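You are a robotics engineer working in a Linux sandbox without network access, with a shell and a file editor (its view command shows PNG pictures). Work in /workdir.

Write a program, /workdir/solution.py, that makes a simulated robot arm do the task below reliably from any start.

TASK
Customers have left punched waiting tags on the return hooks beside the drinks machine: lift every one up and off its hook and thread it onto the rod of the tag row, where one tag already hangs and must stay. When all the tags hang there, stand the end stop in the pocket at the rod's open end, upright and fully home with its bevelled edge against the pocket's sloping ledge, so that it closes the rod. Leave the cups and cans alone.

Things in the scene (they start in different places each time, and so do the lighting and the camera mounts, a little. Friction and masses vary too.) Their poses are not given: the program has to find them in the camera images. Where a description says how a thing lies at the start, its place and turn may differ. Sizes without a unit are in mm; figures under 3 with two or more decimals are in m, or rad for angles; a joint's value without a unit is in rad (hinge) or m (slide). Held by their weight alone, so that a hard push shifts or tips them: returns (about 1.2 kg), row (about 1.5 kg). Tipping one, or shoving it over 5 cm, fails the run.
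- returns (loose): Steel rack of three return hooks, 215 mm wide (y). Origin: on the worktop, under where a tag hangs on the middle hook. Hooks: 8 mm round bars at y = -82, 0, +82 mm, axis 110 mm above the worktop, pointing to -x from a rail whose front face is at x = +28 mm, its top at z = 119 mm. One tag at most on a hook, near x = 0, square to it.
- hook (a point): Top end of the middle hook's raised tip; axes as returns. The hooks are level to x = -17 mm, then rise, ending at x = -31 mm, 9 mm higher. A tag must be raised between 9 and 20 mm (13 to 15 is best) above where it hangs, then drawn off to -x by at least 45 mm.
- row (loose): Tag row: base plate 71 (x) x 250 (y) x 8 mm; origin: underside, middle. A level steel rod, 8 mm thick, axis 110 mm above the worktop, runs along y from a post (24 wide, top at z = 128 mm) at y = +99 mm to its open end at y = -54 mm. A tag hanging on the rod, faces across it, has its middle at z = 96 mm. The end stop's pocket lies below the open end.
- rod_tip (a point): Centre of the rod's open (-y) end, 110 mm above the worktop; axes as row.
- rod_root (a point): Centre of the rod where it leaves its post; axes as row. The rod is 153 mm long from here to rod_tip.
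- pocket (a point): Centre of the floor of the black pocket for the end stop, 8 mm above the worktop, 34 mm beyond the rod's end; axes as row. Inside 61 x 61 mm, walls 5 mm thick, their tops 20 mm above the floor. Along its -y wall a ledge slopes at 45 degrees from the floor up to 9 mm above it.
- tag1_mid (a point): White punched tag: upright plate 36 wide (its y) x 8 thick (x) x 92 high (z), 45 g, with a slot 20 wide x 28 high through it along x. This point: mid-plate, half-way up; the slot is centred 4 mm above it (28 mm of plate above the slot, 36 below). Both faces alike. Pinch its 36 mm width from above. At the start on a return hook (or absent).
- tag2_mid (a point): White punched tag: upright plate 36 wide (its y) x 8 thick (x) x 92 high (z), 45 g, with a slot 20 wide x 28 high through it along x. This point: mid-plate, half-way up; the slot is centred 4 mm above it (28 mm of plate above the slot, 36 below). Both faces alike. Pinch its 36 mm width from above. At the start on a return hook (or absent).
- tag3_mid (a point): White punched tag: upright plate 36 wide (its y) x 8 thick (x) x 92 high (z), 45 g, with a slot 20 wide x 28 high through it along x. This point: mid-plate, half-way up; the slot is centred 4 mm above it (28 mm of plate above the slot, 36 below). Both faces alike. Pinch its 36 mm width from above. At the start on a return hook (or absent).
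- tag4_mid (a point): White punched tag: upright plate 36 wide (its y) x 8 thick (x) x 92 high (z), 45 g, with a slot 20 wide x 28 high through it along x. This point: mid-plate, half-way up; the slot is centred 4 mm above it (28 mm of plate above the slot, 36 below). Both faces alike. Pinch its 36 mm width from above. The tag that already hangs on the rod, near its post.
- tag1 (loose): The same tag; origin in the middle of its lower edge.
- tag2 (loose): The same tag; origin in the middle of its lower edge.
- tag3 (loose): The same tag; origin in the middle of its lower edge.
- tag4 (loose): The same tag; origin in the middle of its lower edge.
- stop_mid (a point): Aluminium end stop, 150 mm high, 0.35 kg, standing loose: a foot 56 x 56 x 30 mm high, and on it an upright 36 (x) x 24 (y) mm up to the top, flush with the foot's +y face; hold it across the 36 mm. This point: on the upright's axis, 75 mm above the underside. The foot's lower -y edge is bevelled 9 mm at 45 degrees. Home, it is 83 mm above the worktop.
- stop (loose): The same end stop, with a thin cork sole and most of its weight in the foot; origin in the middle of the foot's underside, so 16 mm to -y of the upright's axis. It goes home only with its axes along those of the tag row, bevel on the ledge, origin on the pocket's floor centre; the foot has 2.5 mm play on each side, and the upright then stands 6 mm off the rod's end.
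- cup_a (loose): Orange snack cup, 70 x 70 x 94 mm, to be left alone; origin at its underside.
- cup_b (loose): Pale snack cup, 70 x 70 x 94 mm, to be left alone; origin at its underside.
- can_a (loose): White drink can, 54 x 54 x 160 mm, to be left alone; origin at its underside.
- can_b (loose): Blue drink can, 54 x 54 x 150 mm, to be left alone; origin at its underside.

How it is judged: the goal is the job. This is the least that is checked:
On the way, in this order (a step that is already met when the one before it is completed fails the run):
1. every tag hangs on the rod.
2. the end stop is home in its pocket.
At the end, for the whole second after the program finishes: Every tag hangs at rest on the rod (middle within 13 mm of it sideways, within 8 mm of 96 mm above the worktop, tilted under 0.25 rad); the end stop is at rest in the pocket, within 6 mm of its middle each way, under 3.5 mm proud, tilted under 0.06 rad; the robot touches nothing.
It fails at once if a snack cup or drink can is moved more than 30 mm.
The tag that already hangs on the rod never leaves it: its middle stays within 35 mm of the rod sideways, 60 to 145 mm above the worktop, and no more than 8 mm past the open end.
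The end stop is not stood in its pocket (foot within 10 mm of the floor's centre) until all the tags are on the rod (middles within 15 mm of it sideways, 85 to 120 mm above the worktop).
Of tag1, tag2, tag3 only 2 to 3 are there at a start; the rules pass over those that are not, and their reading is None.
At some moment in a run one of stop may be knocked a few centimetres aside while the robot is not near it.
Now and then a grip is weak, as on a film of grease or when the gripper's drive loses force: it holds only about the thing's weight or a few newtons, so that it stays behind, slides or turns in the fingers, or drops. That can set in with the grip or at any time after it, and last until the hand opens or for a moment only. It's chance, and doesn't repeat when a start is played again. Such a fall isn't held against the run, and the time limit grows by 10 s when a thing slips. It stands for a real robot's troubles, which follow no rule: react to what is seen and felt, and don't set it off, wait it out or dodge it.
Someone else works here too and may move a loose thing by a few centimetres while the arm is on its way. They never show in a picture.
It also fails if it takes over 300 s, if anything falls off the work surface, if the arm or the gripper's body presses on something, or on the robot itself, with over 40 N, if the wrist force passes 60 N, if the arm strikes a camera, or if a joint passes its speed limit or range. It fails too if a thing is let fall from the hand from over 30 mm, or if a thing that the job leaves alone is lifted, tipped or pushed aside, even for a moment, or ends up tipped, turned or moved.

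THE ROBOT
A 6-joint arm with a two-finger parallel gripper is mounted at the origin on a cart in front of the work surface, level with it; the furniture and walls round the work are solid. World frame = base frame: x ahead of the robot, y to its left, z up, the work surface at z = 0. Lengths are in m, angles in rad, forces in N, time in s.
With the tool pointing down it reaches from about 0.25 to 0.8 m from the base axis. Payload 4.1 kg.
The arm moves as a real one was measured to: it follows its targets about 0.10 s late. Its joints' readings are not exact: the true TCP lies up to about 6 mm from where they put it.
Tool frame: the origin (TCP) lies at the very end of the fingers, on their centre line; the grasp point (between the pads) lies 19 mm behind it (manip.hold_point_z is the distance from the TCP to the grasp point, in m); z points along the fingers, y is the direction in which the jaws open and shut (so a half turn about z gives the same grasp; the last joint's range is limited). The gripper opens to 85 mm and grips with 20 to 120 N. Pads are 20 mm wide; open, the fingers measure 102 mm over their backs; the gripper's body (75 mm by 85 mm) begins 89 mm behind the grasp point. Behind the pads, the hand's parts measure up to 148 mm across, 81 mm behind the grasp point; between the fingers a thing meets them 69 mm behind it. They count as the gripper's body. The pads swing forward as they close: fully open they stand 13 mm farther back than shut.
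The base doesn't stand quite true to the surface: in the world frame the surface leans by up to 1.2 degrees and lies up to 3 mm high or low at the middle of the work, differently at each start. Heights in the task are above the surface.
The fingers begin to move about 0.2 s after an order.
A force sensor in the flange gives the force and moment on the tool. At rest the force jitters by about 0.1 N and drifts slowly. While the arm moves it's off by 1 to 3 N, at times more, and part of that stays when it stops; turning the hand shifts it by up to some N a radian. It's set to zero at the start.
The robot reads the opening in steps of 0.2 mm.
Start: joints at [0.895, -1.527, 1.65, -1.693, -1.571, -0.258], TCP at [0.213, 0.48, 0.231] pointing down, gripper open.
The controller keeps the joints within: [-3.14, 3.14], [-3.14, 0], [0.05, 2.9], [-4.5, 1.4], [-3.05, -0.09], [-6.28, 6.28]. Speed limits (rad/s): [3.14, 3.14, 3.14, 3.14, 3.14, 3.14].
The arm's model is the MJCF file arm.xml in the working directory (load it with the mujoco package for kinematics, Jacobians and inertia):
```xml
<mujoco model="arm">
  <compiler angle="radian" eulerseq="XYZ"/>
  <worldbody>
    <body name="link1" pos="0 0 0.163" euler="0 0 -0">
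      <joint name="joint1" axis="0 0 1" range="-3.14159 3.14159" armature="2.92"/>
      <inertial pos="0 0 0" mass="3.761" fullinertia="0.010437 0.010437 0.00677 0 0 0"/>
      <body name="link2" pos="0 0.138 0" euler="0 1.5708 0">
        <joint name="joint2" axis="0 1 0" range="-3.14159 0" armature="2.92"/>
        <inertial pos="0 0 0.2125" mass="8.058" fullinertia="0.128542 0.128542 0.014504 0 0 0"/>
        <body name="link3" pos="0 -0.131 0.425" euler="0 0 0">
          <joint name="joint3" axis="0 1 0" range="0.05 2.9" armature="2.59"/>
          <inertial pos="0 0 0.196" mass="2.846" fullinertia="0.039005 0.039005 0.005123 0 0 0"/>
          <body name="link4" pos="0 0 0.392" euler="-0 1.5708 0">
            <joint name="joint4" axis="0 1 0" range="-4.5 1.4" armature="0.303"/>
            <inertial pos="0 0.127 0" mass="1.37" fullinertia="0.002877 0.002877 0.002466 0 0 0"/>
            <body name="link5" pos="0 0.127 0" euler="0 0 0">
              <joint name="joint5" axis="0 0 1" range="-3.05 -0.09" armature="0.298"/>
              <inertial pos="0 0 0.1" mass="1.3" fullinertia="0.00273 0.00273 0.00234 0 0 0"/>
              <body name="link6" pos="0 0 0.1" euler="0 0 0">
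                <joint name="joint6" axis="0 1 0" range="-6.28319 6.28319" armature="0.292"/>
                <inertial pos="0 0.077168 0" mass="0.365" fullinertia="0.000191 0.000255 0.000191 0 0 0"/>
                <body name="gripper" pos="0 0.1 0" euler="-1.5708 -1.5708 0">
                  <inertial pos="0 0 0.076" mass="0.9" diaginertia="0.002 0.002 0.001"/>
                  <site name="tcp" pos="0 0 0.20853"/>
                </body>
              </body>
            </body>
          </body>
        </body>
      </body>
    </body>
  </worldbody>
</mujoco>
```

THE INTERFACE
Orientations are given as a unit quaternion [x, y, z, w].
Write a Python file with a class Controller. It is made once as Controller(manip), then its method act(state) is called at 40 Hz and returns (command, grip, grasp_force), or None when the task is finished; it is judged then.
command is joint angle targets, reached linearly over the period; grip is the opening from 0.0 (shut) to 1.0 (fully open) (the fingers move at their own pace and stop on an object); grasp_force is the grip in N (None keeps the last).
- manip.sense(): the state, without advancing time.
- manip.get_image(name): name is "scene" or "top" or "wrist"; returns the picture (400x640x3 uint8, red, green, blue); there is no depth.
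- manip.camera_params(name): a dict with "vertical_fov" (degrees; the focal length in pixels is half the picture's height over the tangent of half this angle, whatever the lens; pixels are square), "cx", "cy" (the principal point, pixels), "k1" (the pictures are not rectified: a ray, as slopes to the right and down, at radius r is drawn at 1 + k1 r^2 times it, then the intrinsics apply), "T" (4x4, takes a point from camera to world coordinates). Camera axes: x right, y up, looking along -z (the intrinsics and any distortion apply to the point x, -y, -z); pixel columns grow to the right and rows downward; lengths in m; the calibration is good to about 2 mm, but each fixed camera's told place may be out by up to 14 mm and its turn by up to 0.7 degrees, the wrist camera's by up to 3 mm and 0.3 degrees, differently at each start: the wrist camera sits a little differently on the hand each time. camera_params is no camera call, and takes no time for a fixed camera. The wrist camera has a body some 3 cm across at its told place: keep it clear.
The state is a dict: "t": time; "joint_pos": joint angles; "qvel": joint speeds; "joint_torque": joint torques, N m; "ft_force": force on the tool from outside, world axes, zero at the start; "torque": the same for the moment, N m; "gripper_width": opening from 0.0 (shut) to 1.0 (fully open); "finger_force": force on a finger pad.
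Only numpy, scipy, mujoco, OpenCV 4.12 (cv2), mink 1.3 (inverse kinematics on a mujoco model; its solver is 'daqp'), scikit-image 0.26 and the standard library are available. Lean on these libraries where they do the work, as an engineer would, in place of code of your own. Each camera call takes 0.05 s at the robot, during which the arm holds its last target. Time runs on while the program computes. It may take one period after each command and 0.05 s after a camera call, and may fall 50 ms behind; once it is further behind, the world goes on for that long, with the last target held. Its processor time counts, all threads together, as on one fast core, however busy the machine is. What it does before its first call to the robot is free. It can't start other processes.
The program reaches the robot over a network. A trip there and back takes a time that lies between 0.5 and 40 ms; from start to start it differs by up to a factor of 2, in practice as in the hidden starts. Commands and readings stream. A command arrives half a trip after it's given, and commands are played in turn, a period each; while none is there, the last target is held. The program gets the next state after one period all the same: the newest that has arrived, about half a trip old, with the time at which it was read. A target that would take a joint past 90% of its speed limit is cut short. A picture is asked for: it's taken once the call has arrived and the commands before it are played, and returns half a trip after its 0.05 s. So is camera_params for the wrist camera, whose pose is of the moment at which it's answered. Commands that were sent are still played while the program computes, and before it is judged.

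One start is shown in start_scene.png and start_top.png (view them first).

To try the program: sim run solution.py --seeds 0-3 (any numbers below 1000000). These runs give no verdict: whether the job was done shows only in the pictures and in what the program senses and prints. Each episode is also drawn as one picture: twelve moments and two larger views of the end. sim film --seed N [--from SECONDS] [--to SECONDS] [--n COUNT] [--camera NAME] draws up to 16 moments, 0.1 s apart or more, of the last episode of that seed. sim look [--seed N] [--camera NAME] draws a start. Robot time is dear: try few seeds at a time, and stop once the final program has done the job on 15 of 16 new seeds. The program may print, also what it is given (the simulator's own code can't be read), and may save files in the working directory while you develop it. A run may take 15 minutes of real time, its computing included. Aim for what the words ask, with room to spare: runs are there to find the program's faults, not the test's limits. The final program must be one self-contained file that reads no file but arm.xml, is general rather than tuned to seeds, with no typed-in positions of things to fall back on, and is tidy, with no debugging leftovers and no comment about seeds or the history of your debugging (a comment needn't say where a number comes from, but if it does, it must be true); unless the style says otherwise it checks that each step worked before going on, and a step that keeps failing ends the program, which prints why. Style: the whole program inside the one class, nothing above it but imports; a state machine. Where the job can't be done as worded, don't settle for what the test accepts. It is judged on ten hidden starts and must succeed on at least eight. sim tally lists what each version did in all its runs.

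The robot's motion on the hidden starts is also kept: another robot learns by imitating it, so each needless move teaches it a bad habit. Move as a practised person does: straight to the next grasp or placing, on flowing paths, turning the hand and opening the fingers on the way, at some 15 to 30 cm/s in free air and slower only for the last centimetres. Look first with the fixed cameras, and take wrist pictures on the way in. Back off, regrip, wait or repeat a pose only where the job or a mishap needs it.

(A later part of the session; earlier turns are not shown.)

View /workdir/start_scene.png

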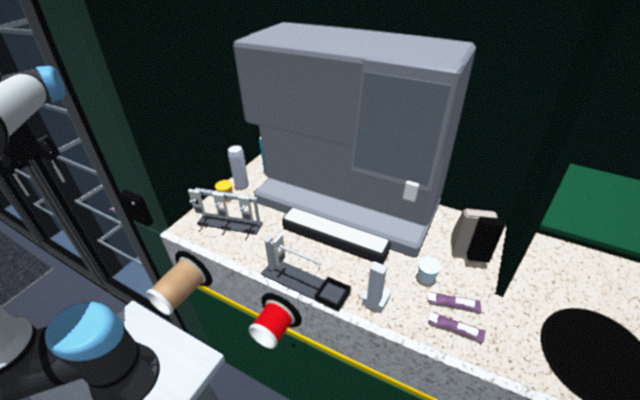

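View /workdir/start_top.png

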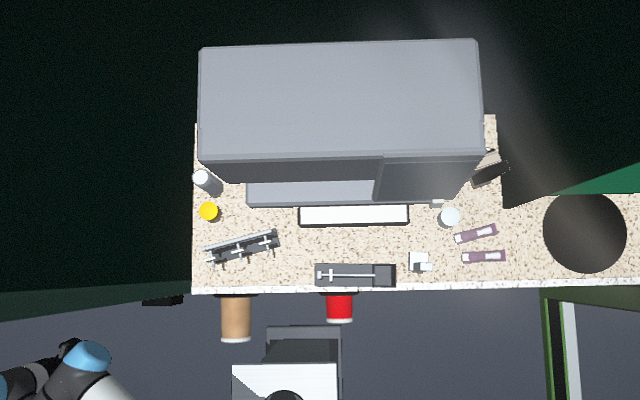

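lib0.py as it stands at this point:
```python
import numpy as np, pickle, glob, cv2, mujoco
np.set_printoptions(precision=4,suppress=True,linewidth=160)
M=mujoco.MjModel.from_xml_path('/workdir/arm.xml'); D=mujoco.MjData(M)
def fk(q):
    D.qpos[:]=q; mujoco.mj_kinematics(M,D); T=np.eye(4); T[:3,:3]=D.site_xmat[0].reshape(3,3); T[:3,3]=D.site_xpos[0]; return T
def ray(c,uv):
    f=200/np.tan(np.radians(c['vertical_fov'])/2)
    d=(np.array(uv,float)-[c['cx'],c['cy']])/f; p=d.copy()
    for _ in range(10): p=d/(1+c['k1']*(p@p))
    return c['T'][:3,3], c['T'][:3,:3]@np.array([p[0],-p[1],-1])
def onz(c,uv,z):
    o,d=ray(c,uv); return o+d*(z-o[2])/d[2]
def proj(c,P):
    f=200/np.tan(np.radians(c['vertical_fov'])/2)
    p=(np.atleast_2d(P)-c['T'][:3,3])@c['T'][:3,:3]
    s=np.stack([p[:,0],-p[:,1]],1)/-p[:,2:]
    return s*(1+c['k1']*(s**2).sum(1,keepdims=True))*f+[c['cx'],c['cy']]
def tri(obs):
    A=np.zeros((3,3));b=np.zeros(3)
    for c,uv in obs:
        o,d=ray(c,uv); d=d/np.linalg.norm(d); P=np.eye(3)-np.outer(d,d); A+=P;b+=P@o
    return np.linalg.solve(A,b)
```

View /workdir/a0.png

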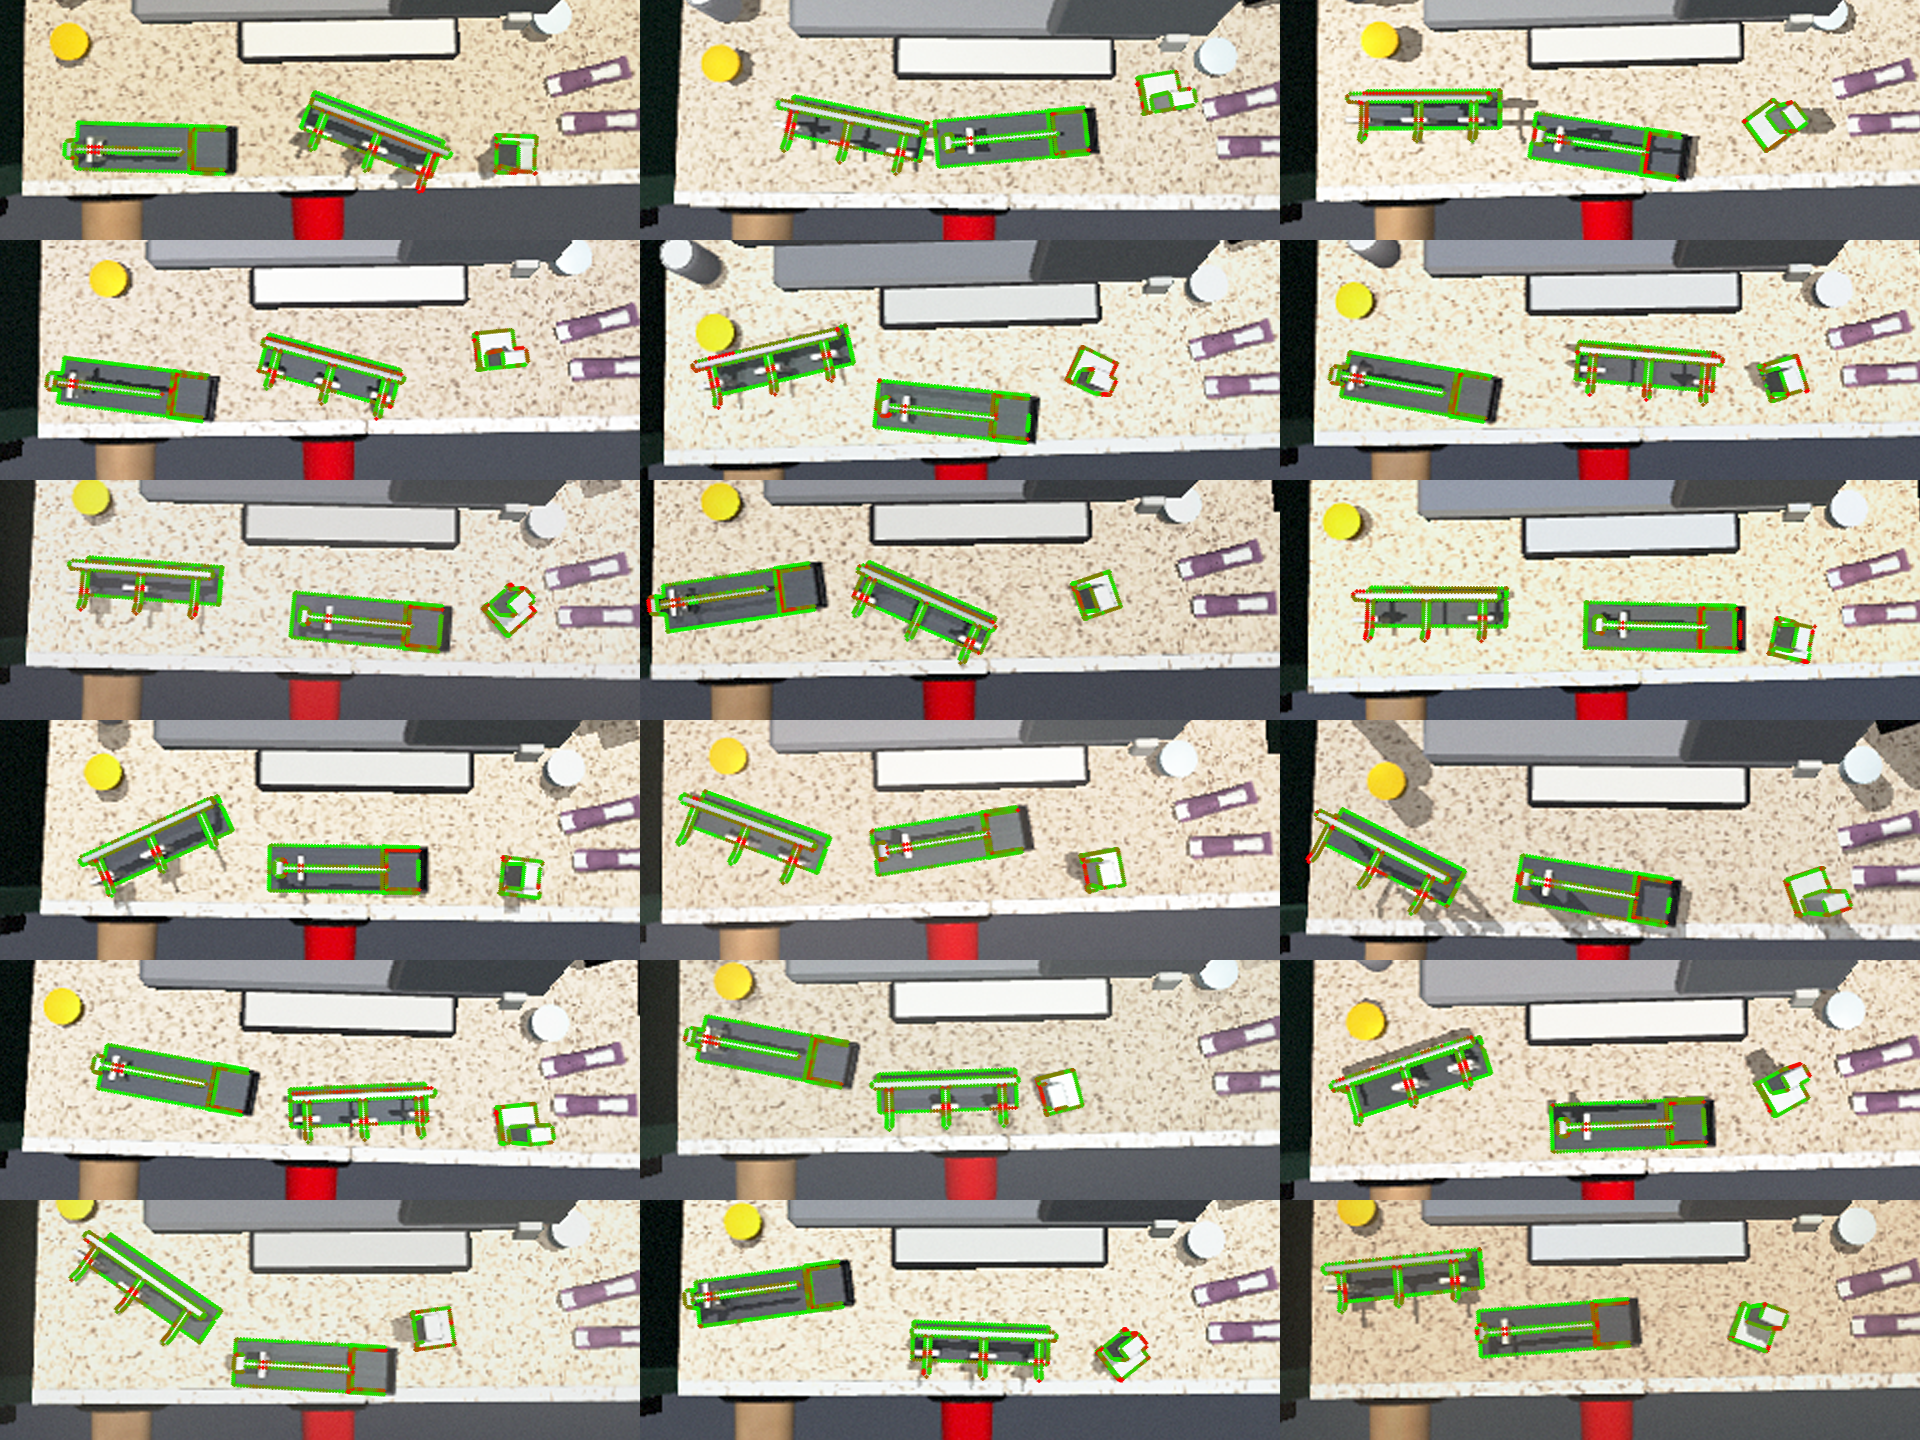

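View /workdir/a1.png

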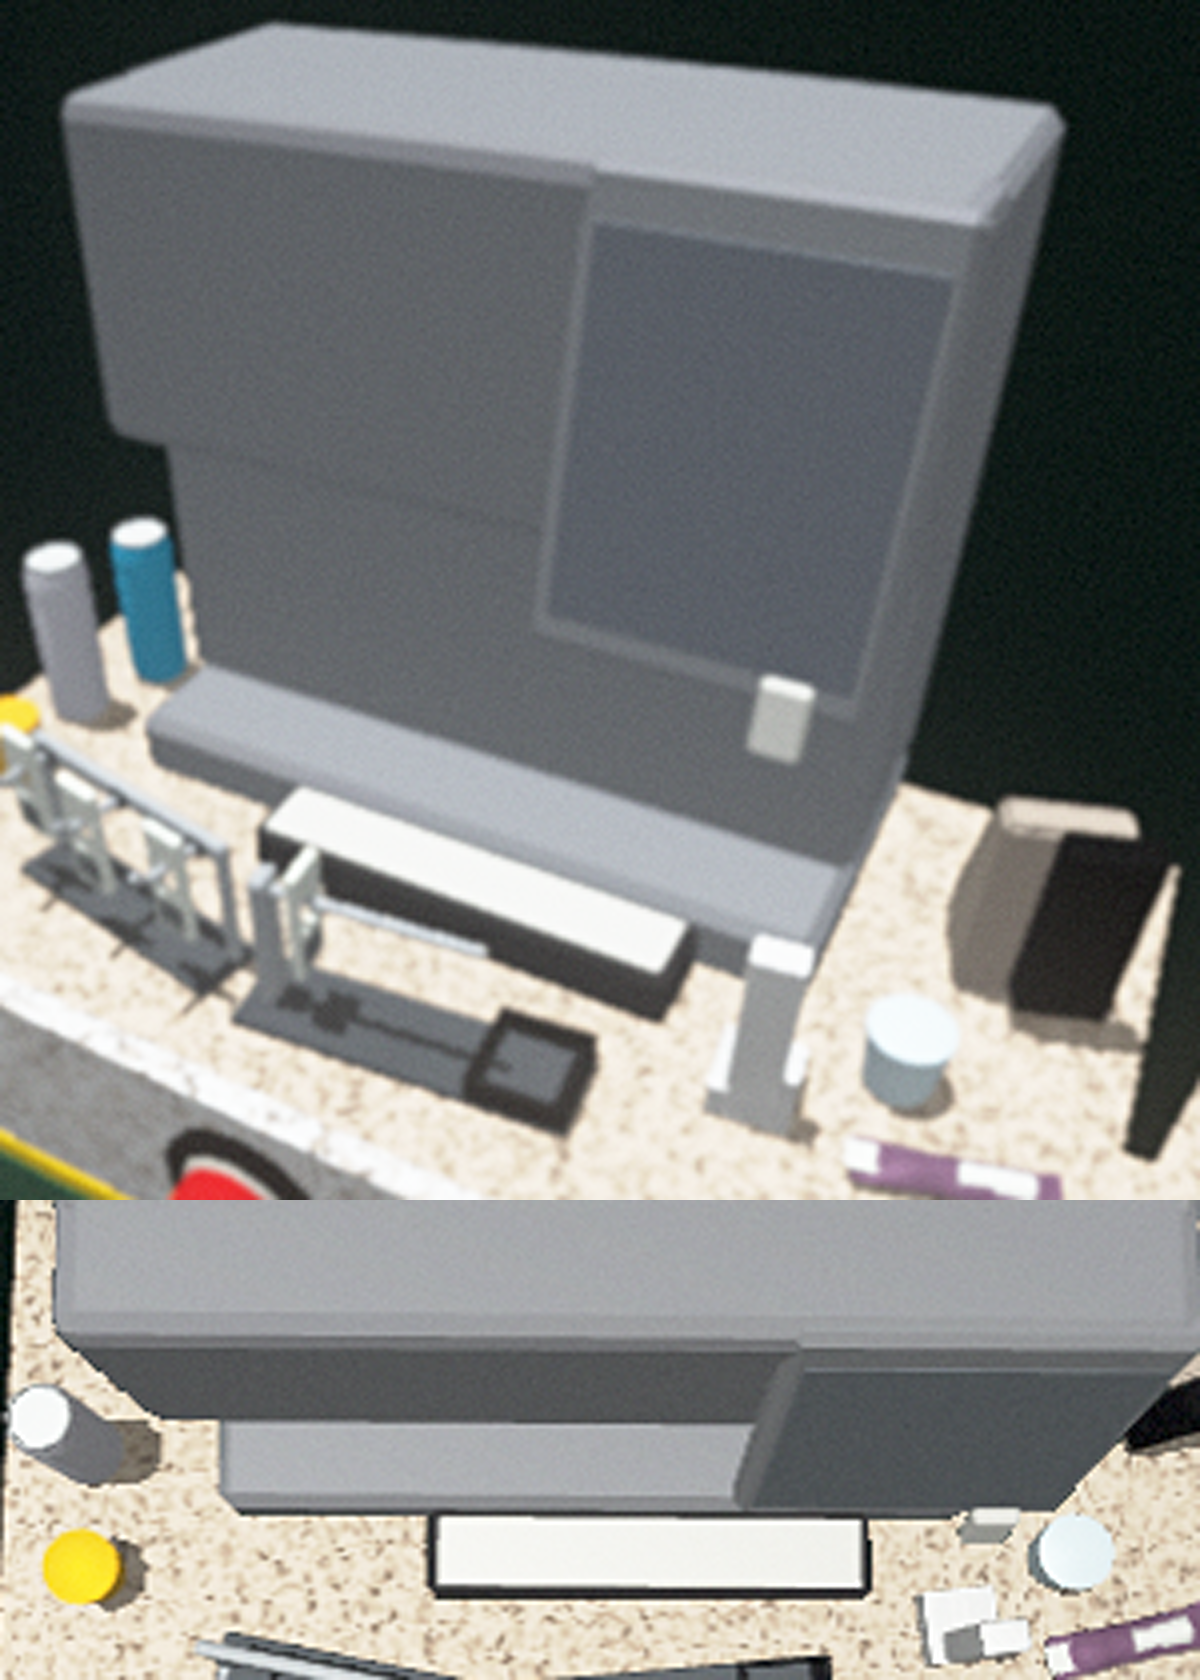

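```bash
cd /workdir; python3 -c "
from lib0 import *
c=pickle.load(open('cams0.pkl','rb'));S,T=c['scene'],c['top']
s=lambda u,v:(S,((u+.5)/4-.5+220,(v+.5)/4-.5)); t=lambda u,v:(T,((u+.5)/4-.5+190,(v-1200+.5)/4-.5+130))
for n,a,b in [('panel LL',(548,612),(756,1505)),('panel UL',(594,222),(808,1368)),('panel LR',(855,692),(1055,1508)),('card top L',(762,685),(972,1523)),('card topR',(810,692),(1017,1523)),('card low',(797,763),(1003,1541)),('lowFL',(112,430),(160,1418)),('tray',(268,828),(438,1584)),('trayR',(657,972),(863,1588)),('cup',(912,1028),(1076,1551)),('stop top',(782,953),(1004,1637)),('base L',(150,718),(224,1490))]:
    print(n,tri([s(*a),t(*b)]))
"
```

```text
panel LL [ 0.5979 -0.2813  0.2926]
panel UL [ 0.6389 -0.2836  0.5141]
panel LR [ 0.5962 -0.4681  0.2941]
card top L [ 0.5876 -0.4178  0.2881]
card topR [ 0.5872 -0.445   0.2923]
card low [ 0.5806 -0.4467  0.2469]
lowFL [0.6489 0.0882 0.3163]
tray [ 0.569  -0.0676  0.0553]
trayR [ 0.5645 -0.3857  0.0566]
cup [ 0.5932 -0.5488  0.0554]
stop top [ 0.5235 -0.4688  0.1529]
base L [0.6399 0.0967 0.0577]
```

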